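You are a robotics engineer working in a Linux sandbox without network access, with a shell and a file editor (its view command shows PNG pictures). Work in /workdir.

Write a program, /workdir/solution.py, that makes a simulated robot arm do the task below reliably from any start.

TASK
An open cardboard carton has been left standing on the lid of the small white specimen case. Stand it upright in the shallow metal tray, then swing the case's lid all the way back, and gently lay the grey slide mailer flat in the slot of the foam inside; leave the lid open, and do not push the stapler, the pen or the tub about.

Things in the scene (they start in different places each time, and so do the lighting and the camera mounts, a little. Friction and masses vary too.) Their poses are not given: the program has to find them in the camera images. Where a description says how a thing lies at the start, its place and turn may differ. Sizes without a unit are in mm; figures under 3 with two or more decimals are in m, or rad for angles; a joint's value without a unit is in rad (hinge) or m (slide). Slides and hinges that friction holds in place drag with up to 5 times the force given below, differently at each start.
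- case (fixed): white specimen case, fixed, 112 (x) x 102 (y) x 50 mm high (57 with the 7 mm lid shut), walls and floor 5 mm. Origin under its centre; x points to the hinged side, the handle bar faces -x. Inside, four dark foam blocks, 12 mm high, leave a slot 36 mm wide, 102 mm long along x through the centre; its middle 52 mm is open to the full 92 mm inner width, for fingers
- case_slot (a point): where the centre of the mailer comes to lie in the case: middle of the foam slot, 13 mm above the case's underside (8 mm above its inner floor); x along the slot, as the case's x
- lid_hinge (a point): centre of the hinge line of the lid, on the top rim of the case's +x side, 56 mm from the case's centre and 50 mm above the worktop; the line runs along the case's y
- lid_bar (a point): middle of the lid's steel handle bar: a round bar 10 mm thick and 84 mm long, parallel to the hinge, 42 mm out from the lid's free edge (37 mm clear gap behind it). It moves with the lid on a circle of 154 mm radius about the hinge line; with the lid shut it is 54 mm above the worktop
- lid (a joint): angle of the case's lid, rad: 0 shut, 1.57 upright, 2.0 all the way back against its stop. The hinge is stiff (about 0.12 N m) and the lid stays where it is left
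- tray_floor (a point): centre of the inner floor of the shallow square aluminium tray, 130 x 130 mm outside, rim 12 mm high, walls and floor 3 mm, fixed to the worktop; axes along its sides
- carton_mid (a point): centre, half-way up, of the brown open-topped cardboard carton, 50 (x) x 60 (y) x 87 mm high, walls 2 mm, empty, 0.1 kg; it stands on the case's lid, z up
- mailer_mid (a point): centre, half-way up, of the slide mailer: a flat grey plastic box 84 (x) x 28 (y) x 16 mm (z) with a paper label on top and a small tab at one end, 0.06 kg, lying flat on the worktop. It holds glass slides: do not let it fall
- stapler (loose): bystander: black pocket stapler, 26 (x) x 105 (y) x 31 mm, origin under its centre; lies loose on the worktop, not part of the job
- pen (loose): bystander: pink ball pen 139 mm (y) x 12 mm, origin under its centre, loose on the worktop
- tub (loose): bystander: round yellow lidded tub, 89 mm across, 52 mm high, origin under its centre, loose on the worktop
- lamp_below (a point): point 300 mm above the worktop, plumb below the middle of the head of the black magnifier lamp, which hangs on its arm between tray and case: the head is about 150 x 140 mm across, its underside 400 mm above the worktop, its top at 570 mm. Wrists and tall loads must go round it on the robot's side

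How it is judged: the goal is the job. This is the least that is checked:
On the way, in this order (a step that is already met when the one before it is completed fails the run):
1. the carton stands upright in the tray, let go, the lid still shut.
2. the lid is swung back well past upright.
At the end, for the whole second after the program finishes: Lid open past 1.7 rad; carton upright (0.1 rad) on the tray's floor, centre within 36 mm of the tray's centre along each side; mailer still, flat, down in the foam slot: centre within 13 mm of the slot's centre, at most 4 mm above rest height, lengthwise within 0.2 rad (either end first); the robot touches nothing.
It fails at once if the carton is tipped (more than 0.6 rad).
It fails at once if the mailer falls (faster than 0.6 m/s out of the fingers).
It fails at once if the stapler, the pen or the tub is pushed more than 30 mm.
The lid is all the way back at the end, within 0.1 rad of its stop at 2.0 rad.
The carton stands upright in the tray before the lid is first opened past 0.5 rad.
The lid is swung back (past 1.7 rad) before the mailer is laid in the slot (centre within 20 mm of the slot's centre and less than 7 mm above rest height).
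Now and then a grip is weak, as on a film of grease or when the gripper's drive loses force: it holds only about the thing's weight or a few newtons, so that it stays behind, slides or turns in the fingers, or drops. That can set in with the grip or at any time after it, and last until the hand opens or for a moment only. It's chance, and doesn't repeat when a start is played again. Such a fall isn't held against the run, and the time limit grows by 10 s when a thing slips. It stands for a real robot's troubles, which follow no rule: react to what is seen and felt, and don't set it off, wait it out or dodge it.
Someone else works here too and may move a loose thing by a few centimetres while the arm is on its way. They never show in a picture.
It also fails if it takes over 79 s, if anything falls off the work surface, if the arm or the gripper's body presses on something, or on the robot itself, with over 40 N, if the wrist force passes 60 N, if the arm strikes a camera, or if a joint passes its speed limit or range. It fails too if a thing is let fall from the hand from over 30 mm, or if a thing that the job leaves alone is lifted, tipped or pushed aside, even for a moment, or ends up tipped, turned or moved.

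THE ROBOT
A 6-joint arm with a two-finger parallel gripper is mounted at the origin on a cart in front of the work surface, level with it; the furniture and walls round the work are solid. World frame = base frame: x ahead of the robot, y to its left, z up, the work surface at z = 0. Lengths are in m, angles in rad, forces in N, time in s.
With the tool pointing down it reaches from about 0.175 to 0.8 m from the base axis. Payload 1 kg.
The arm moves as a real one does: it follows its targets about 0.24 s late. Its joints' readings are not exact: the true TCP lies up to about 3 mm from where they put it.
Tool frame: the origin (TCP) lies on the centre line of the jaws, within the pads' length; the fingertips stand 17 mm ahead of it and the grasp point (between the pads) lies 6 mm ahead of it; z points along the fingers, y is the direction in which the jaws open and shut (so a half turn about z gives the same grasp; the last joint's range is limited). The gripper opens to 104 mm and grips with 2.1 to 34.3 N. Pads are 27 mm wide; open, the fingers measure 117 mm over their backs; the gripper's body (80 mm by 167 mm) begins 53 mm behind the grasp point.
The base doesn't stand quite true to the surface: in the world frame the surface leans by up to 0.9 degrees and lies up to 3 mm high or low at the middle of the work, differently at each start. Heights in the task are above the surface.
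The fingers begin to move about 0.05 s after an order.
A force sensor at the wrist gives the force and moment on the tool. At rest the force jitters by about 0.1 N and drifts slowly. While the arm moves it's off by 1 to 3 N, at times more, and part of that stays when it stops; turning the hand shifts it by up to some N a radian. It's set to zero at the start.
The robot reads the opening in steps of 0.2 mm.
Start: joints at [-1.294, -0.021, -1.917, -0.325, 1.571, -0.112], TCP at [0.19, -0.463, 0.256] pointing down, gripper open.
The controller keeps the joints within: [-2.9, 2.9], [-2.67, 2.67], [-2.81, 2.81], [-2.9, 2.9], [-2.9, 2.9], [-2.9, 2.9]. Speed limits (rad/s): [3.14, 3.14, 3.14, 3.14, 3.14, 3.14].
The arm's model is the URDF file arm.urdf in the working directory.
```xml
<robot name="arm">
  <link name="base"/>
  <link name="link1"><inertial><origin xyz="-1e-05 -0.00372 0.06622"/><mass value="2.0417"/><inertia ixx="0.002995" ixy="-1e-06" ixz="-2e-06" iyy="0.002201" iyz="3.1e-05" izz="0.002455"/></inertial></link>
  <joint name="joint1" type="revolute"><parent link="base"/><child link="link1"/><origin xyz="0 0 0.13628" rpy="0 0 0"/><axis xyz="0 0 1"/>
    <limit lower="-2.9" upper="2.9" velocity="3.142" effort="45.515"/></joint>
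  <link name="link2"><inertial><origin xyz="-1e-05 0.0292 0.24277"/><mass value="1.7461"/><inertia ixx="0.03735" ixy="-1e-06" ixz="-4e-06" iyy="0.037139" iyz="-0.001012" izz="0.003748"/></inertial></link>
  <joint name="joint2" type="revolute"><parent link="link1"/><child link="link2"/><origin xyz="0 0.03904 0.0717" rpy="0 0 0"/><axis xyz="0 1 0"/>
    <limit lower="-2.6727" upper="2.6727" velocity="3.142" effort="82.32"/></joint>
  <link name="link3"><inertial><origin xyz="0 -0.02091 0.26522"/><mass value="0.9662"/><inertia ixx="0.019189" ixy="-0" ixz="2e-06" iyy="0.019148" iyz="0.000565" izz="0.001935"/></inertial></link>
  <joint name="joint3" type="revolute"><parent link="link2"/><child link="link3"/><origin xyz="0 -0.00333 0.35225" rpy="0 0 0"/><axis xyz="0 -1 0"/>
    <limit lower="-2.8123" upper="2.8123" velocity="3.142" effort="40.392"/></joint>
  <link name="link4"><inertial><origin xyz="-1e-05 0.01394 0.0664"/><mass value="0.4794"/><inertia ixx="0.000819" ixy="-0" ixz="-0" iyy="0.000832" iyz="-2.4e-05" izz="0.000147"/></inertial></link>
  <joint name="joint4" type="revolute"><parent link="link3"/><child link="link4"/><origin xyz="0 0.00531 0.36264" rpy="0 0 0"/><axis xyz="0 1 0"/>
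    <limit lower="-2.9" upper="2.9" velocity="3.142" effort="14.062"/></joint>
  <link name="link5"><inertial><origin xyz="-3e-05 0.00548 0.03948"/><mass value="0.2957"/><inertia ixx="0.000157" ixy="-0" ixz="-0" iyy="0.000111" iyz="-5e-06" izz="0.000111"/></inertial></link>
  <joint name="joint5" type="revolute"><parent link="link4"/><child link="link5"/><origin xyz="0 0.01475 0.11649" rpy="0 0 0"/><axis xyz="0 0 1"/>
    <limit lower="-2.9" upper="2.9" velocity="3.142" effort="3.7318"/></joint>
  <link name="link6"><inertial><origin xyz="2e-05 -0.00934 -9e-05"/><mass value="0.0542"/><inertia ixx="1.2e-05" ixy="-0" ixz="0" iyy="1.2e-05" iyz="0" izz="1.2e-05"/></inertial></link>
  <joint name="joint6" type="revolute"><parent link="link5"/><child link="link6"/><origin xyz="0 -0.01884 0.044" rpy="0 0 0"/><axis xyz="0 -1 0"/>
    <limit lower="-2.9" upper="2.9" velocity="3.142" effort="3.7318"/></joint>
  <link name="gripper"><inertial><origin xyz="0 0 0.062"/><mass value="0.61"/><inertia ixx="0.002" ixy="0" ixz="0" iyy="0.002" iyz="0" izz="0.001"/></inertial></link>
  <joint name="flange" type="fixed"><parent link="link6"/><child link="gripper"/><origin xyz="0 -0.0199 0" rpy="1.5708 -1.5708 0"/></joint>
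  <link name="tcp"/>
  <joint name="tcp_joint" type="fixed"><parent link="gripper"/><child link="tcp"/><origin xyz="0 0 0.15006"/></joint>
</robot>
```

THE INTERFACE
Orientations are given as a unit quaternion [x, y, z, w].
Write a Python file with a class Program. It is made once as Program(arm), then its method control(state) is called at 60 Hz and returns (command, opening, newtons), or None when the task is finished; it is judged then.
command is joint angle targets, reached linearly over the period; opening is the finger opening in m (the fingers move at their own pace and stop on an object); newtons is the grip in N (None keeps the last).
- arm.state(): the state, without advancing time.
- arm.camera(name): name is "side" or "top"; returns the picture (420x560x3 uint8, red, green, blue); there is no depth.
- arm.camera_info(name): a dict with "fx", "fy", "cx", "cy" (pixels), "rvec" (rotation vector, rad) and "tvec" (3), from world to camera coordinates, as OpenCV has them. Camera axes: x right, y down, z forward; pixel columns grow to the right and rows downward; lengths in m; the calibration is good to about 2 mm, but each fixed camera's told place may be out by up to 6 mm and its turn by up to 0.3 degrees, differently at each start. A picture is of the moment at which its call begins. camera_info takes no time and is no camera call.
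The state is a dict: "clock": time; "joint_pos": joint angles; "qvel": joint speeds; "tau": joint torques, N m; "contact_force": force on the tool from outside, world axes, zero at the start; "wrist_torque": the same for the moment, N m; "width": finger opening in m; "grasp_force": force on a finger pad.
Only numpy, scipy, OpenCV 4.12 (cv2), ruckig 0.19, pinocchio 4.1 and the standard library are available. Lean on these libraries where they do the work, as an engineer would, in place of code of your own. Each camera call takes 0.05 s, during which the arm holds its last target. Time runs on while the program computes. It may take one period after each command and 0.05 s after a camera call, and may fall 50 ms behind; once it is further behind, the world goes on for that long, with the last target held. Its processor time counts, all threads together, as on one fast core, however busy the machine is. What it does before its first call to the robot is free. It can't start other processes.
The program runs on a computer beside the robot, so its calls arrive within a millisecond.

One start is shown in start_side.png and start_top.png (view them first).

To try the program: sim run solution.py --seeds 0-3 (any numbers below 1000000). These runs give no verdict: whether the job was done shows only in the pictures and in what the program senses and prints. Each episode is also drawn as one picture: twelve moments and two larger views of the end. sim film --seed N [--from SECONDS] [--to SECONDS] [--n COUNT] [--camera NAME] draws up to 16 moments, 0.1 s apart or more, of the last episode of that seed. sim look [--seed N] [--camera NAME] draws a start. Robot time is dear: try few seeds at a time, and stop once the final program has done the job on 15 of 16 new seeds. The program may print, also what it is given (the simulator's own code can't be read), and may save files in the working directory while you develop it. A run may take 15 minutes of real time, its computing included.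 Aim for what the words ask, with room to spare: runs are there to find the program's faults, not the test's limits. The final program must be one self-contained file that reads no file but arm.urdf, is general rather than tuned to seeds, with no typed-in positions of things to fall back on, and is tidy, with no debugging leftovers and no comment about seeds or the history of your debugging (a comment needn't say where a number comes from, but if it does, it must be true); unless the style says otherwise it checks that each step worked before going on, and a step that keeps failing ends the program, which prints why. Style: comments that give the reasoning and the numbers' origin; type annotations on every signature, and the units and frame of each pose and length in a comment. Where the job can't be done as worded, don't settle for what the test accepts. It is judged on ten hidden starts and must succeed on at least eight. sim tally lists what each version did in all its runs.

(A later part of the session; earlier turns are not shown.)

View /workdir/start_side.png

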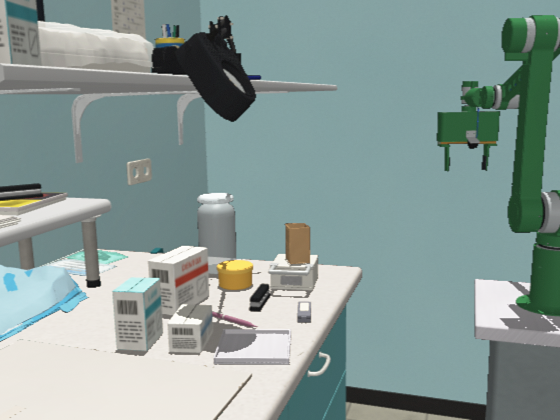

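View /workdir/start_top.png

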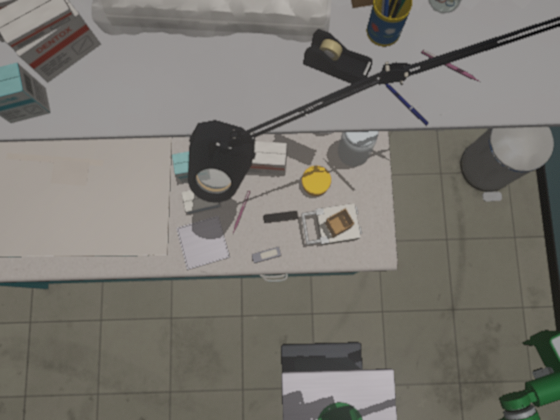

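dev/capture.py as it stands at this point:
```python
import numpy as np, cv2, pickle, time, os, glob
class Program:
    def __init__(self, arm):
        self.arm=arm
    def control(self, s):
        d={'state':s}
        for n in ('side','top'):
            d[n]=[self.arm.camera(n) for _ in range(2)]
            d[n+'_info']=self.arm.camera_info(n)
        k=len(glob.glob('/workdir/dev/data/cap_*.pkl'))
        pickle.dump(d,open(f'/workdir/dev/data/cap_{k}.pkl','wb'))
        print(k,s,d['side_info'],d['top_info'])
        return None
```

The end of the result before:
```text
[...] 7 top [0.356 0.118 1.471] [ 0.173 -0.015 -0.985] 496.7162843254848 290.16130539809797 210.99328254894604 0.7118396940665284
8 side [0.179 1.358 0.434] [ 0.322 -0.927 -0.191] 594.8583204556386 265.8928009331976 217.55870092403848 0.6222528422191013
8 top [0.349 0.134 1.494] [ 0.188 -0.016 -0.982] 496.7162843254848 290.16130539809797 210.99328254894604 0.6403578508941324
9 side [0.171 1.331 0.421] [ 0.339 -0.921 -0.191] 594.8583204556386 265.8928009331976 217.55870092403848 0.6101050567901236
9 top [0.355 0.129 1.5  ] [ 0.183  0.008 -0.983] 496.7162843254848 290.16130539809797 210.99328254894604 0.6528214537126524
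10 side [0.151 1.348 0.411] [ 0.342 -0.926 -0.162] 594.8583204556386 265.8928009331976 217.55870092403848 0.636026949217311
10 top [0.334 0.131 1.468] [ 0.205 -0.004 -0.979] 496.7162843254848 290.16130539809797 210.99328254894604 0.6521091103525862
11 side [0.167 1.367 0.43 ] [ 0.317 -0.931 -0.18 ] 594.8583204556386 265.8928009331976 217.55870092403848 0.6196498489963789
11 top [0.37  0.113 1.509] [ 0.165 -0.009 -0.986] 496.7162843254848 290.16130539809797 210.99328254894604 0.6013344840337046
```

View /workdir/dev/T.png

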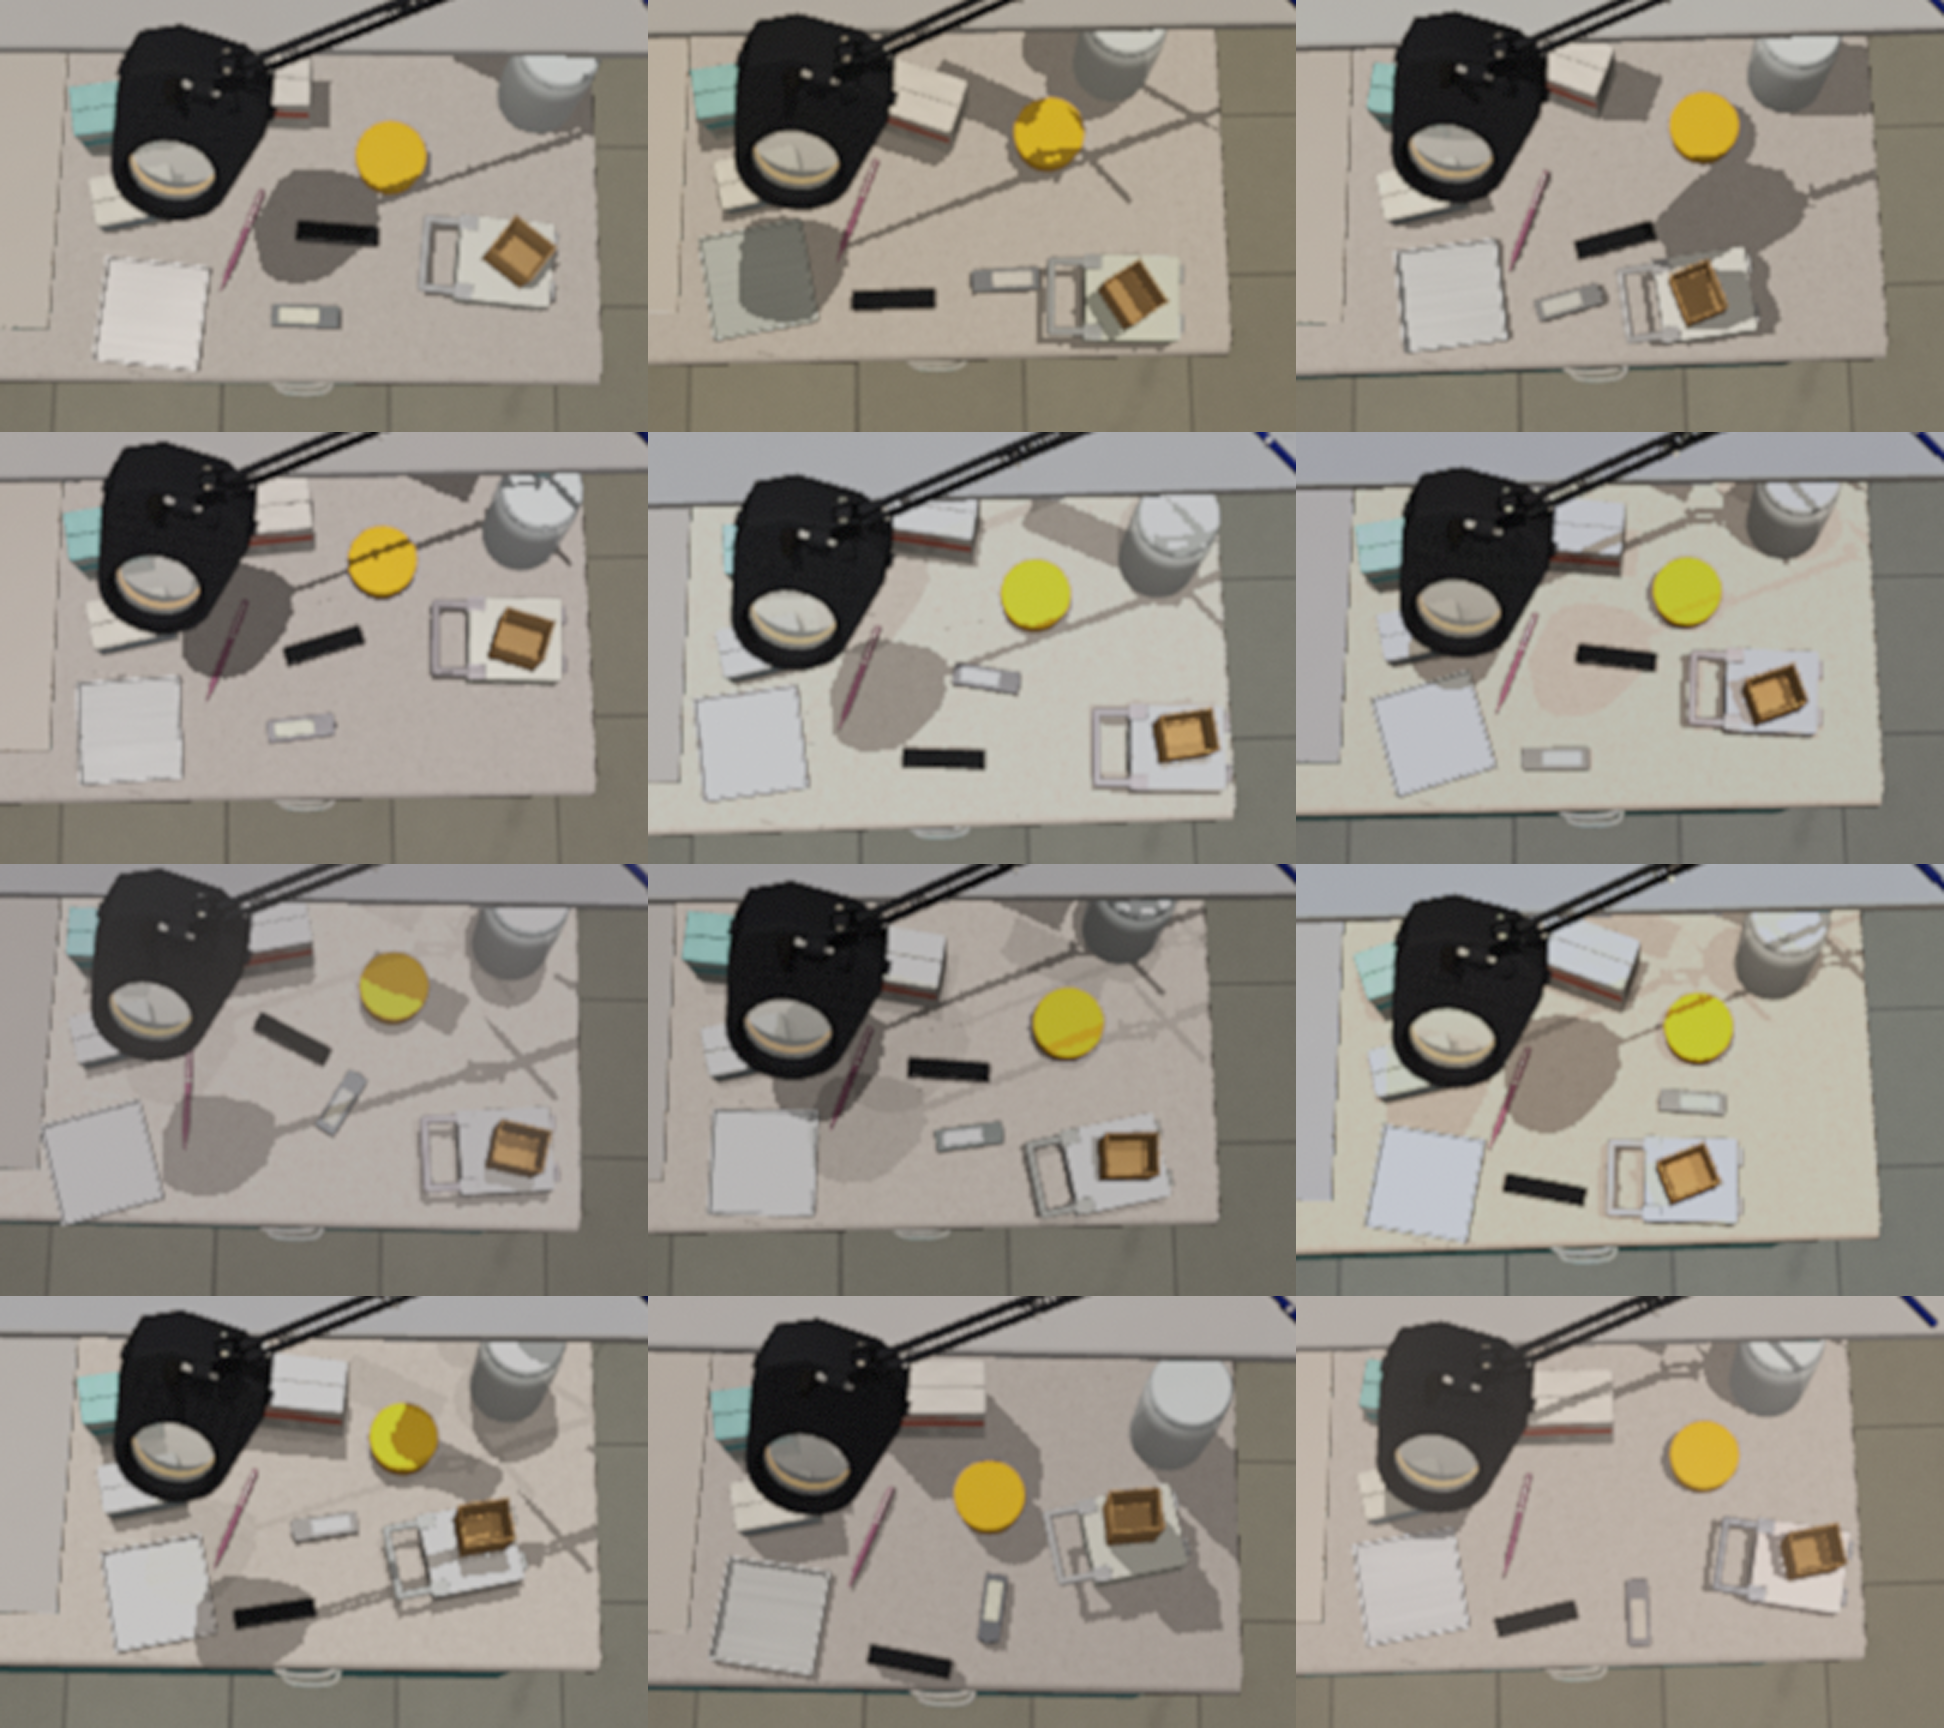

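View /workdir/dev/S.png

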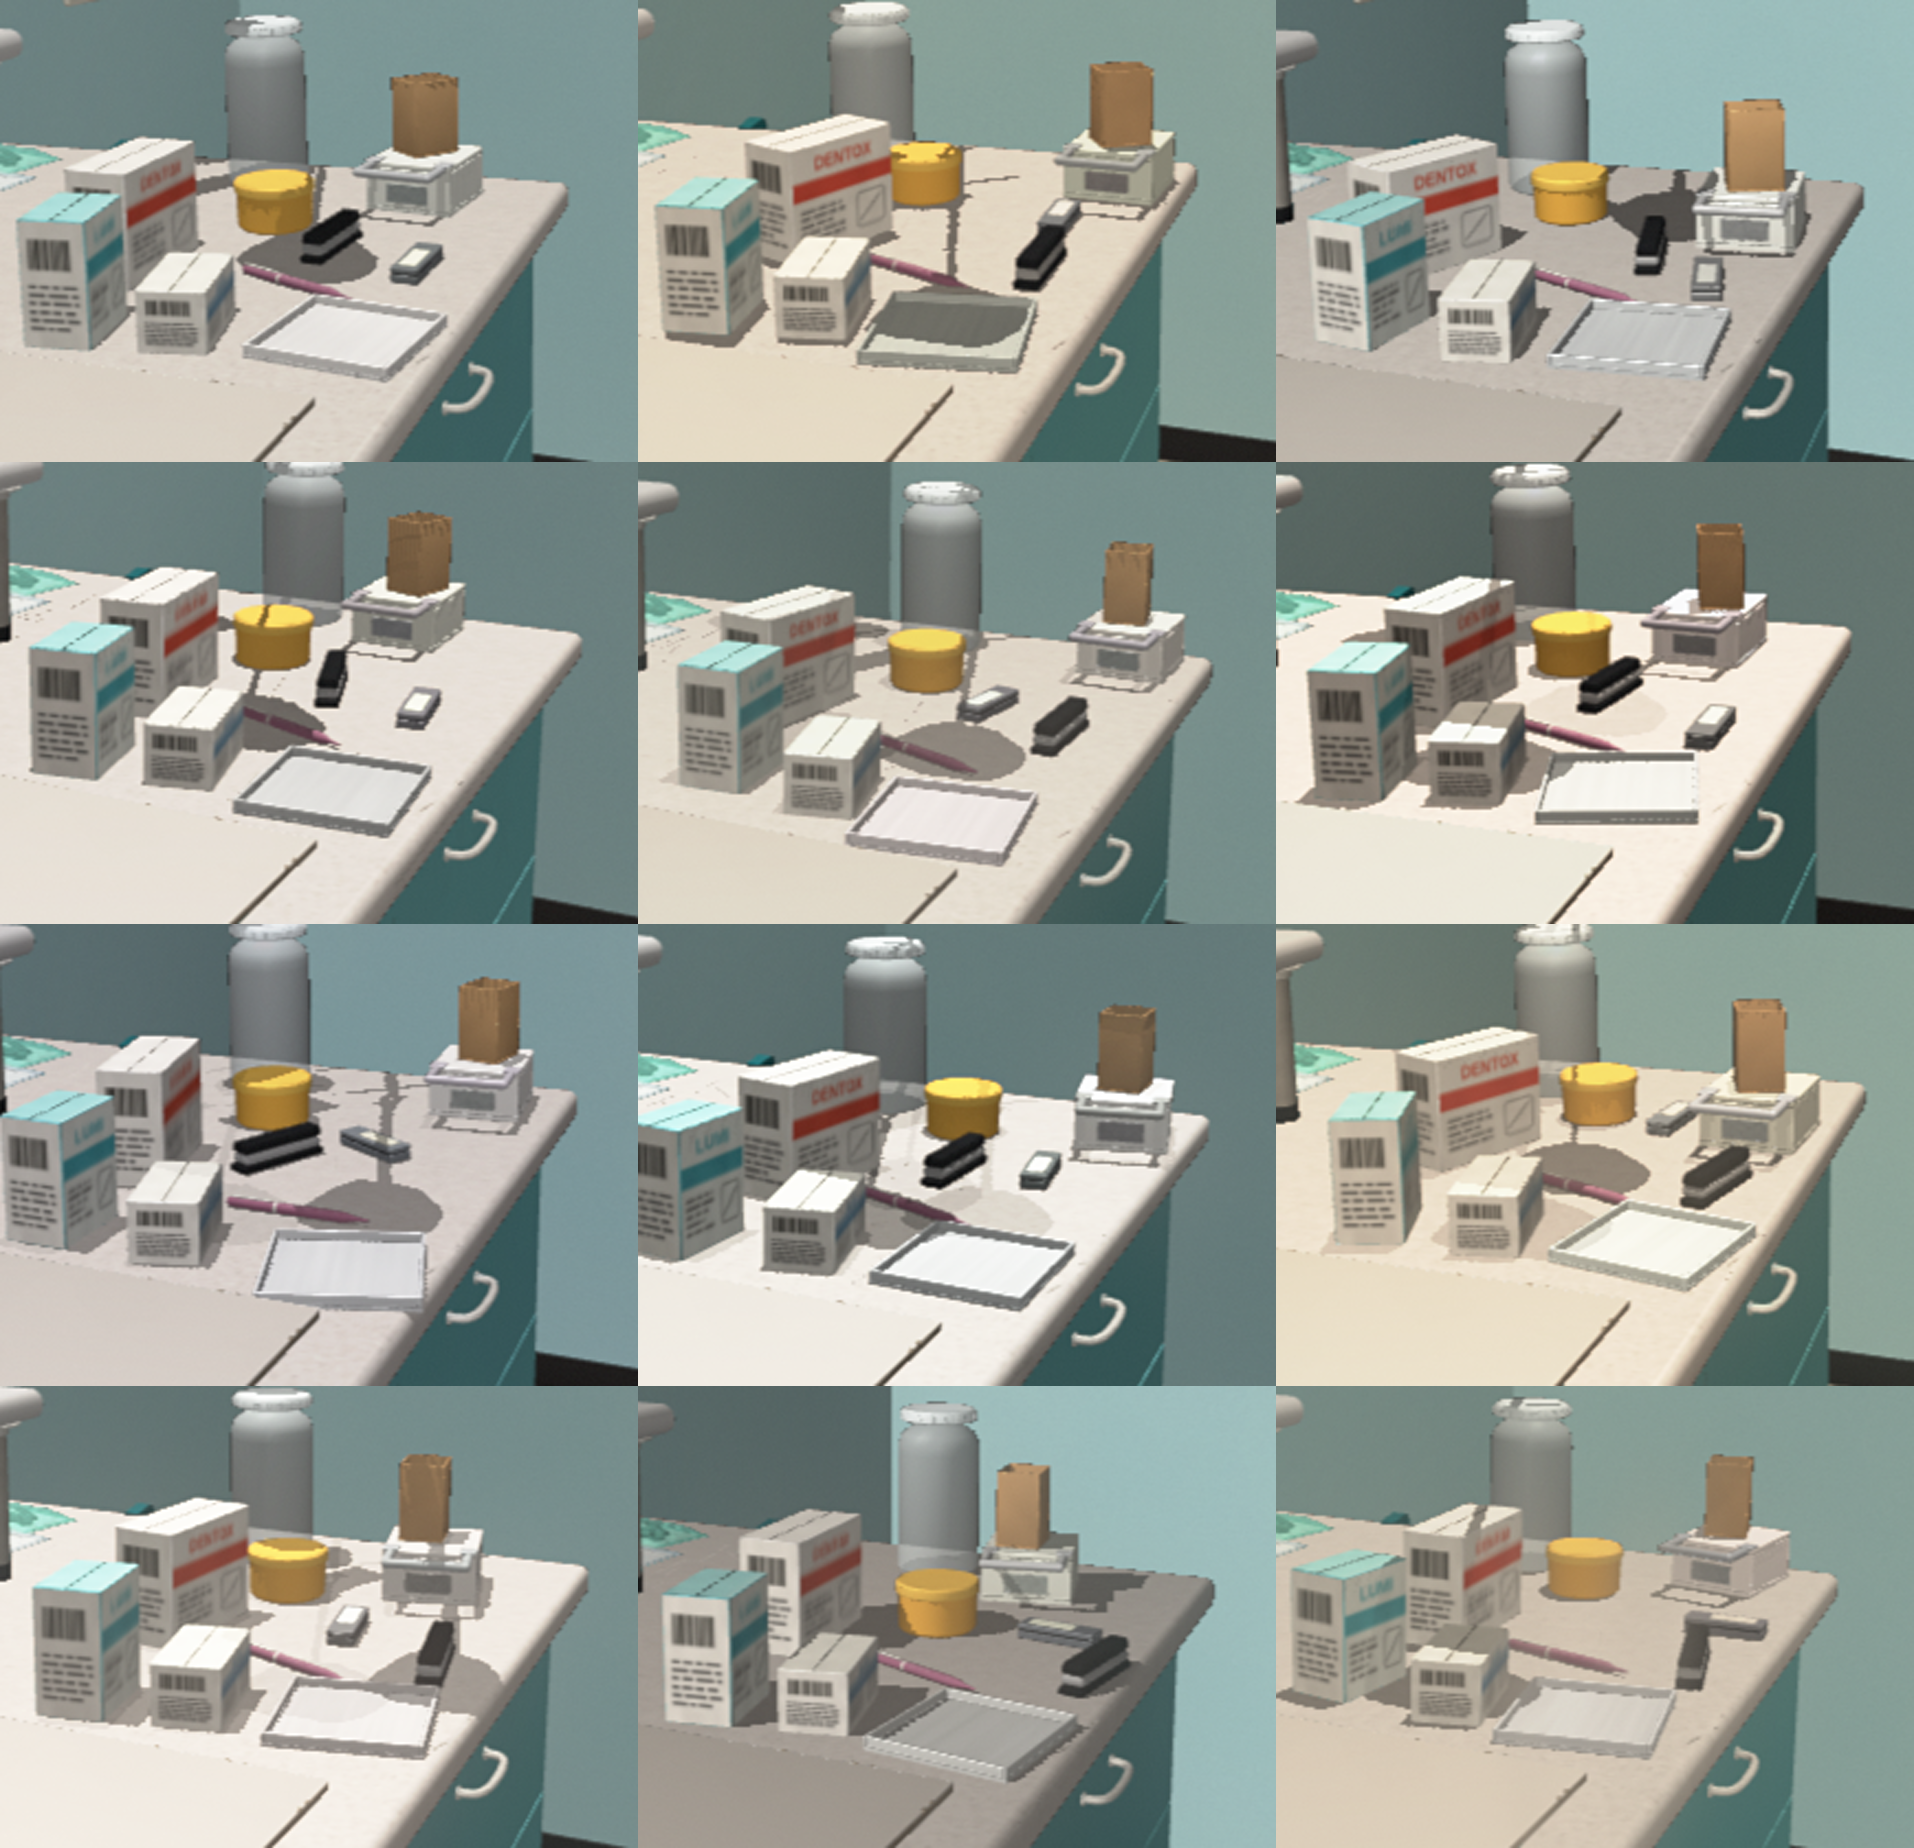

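```bash
cd /workdir; cat > dev/u.py <<'E'
import pickle,cv2,numpy as np
np.set_printoptions(precision=4,suppress=True,linewidth=160)
def load(k): return pickle.load(open(f'/workdir/dev/data/cap_{k}.pkl','rb'))
def proj(i,P):
    R=cv2.Rodrigues(np.array(i['rvec']))[0];c=P@R.T+i['tvec']
    return np.stack([i['fx']*c[...,0]/c[...,2]+i['cx'],i['fy']*c[...,1]/c[...,2]+i['cy']],-1)
def rect(img,i,z,x0,x1,y0,y1,res):
    xs=np.arange(x1,x0,-res);ys=np.arange(y1,y0,-res)
    X,Y=np.meshgrid(xs,ys,indexing='ij');uv=proj(i,np.stack([X,Y,X*0+z],-1)).astype(np.float32)
    return cv2.remap(img,uv[...,0],uv[...,1],cv2.INTER_CUBIC)
def grid(L,n):
    while len(L)%n: L.append(L[0]*0)
    return np.vstack([np.hstack(L[i:i+n]) for i in range(0,len(L),n)])
E
cat > dev/v2.py <<'E'
from u import *
L=[]
for k in (0,1,10,2):
    d=load(k);im=rect(d['top'][0],d['top_info'],0,.3,.9,-.3,.6,.001)[...,::-1].copy()
    for x in np.arange(.3,.91,.1):
        for y in np.arange(-.3,.61,.1):
            cv2.drawMarker(im,(int((.6-y)*1000),int((.9-x)*1000)),(0,0,255),cv2.MARKER_CROSS,6);cv2.putText(im,f'{x:.1f},{y:.1f}',(int((.6-y)*1000),int((.9-x)*1000)-3),0,.3,(255,0,0))
    L.append(im)
cv2.imwrite('T.png',grid(L,2))
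L=[]
for k in (0,2,7,3):
    d=load(k)
    for n in('top','side'):
        im=d[n][0].astype(int);m=(im[...,0]>1.3*im[...,1])&(im[...,1]>1.2*im[...,2])&(im[...,1]<1.8*im[...,2])
        m[:,:270]=0;m[300:]=0;m[:,420:]=0;m[:200]=0
        v,u=np.nonzero(m);u=int(np.median(u))-(8 if n=='top' else 0);v=int(np.median(v))+(15 if n=='side' else 0)
        L.append(cv2.resize(d[n][0][v-40:v+40,u-40:u+40,::-1],None,fx=6,fy=6,interpolation=cv2.INTER_NEAREST))
cv2.imwrite('S.png',grid(L,4))
E
cd dev; python3 v2.py
```

View /workdir/dev/T.png

View /workdir/dev/S.png

```text
numpy/_core/fromnumeric.py:3860: RuntimeWarning: Mean of empty slice.
  return _methods._mean(a, axis=axis, dtype=dtype,
numpy/_core/_methods.py:144: RuntimeWarning: invalid value encountered in scalar divide
  ret = ret.dtype.type(ret / rcount)
Traceback (most recent call last):
  File "/workdir/dev/v2.py", line 16, in <module>
    v,u=np.nonzero(m);u=int(np.median(u))-(8 if n=='top' else 0);v=int(np.median(v))+(15 if n=='side' else 0)
                        ~~~^^^^^^^^^^^^^^
ValueError: cannot convert float NaN to integer
```

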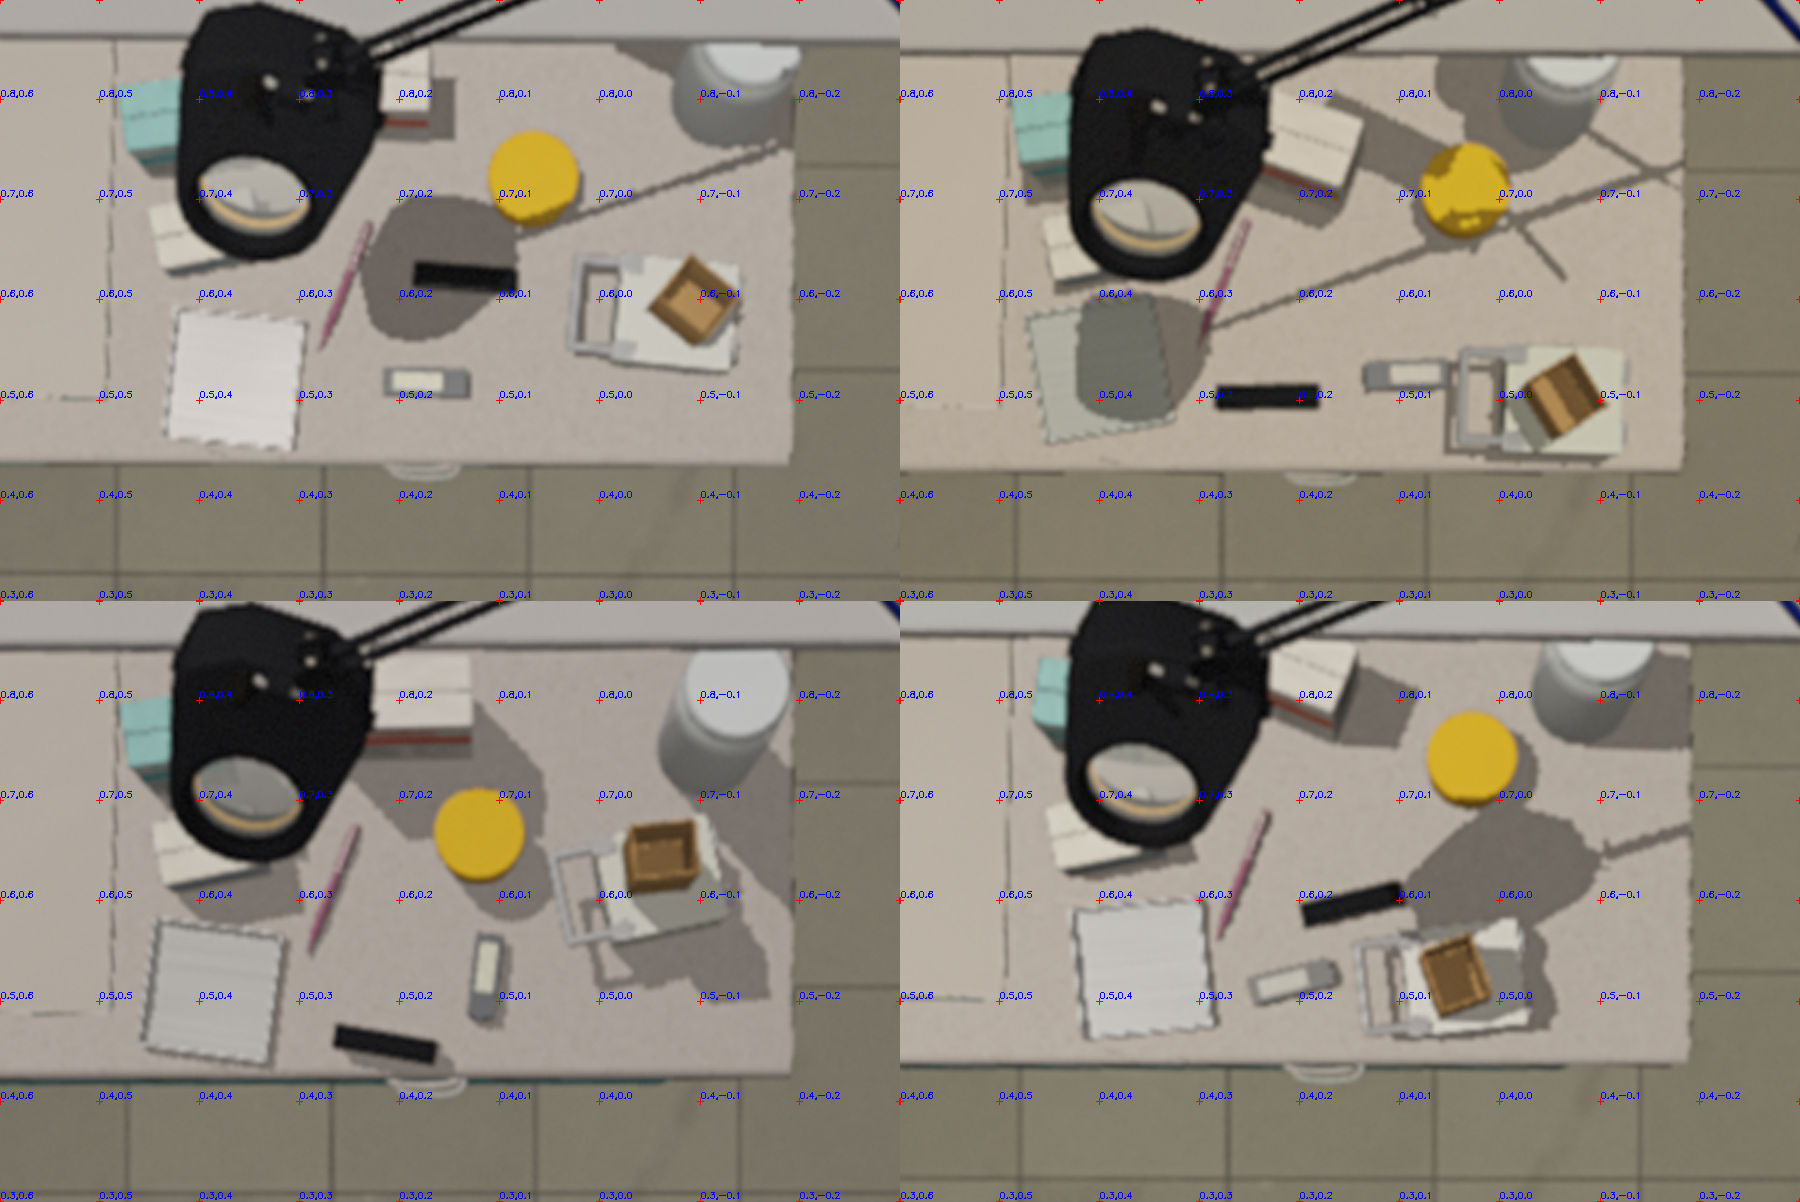

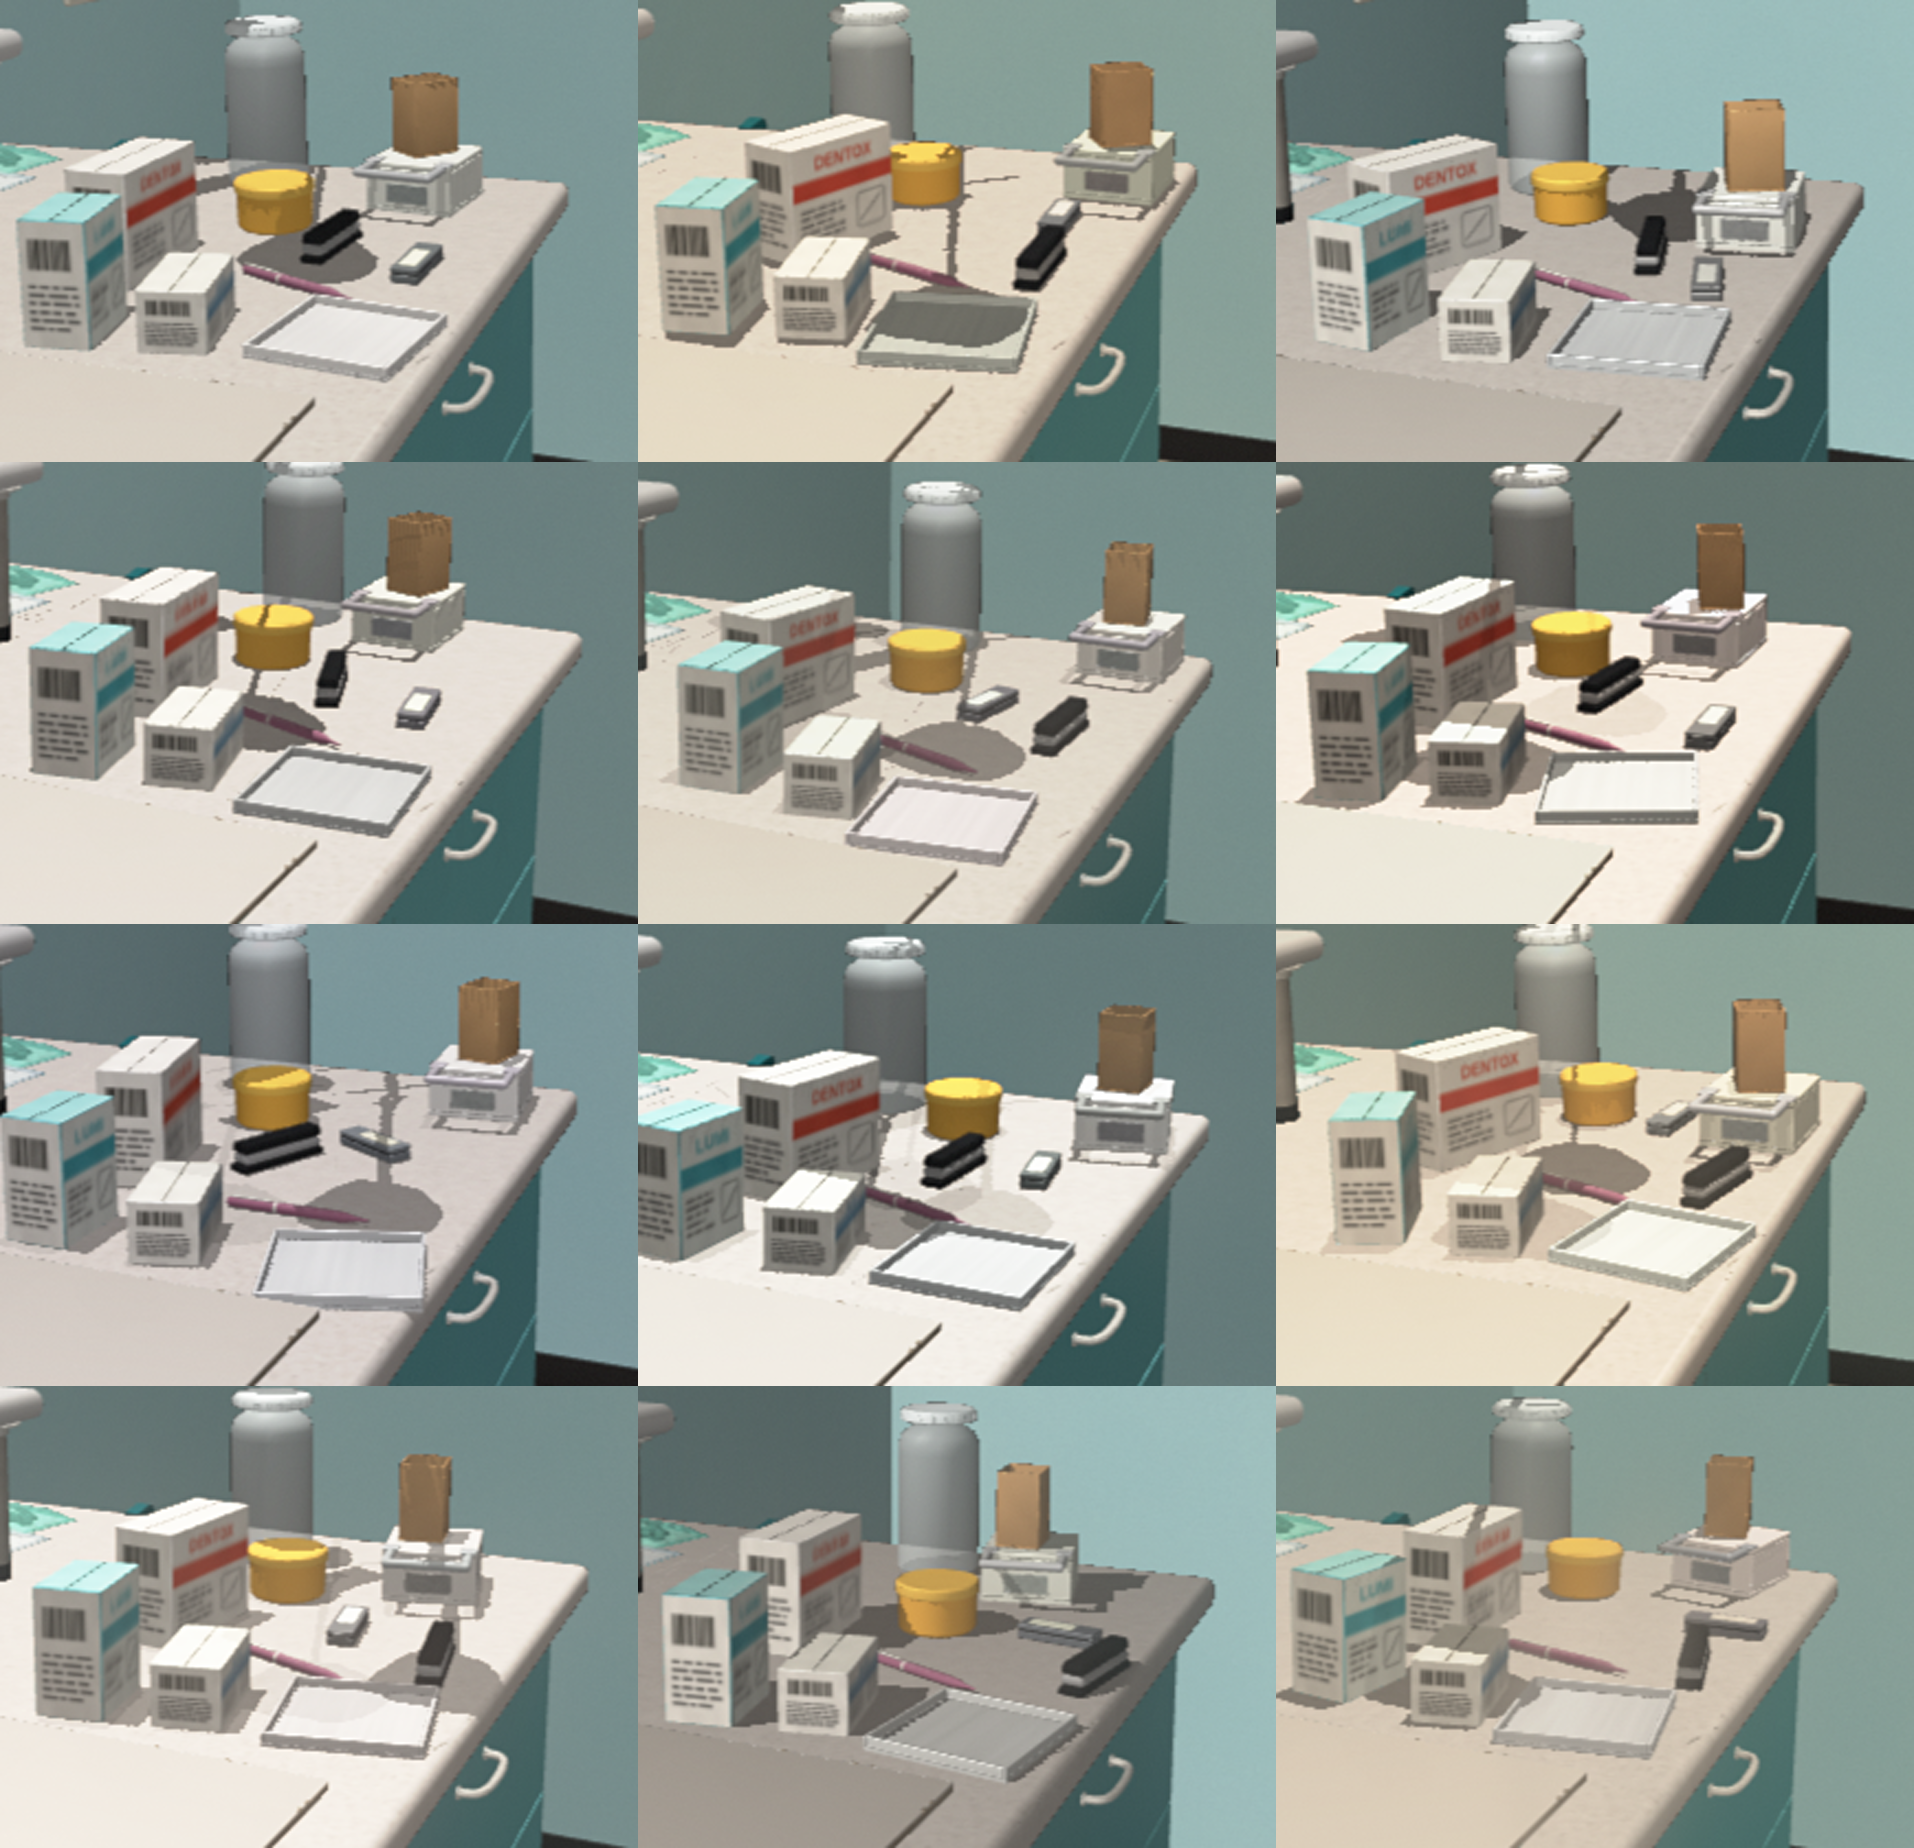

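```bash
cd /workdir/dev; cat > v2.py <<'E'
from u import *
L=[]
for k,(x,y) in {0:(.58,-.07),3:(.6,-.07),7:(.505,-.06),4:(.5,-.1)}.items():
    d=load(k)
    for n in('top','side'):
        u,v=proj(d[n+'_info'],np.array([x,y+.02,.06])).astype(int)
        L.append(cv2.resize(d[n][0][v-40:v+40,u-40:u+40,::-1],None,fx=6,fy=6,interpolation=cv2.INTER_CUBIC))
for k,(x,y) in {0:(.515,.17),10:(.52,.11),6:(.57,.1),11:(.5,.11)}.items():
    d=load(k)
    for n in('top','side'):
        u,v=proj(d[n+'_info'],np.array([x,y,.01])).astype(int)
        L.append(cv2.resize(d[n][0][v-24:v+24,u-24:u+24,::-1],None,fx=10,fy=10,interpolation=cv2.INTER_CUBIC))
cv2.imwrite('S.png',grid(L,4))
E
python3 v2.py
```

View /workdir/dev/S.png

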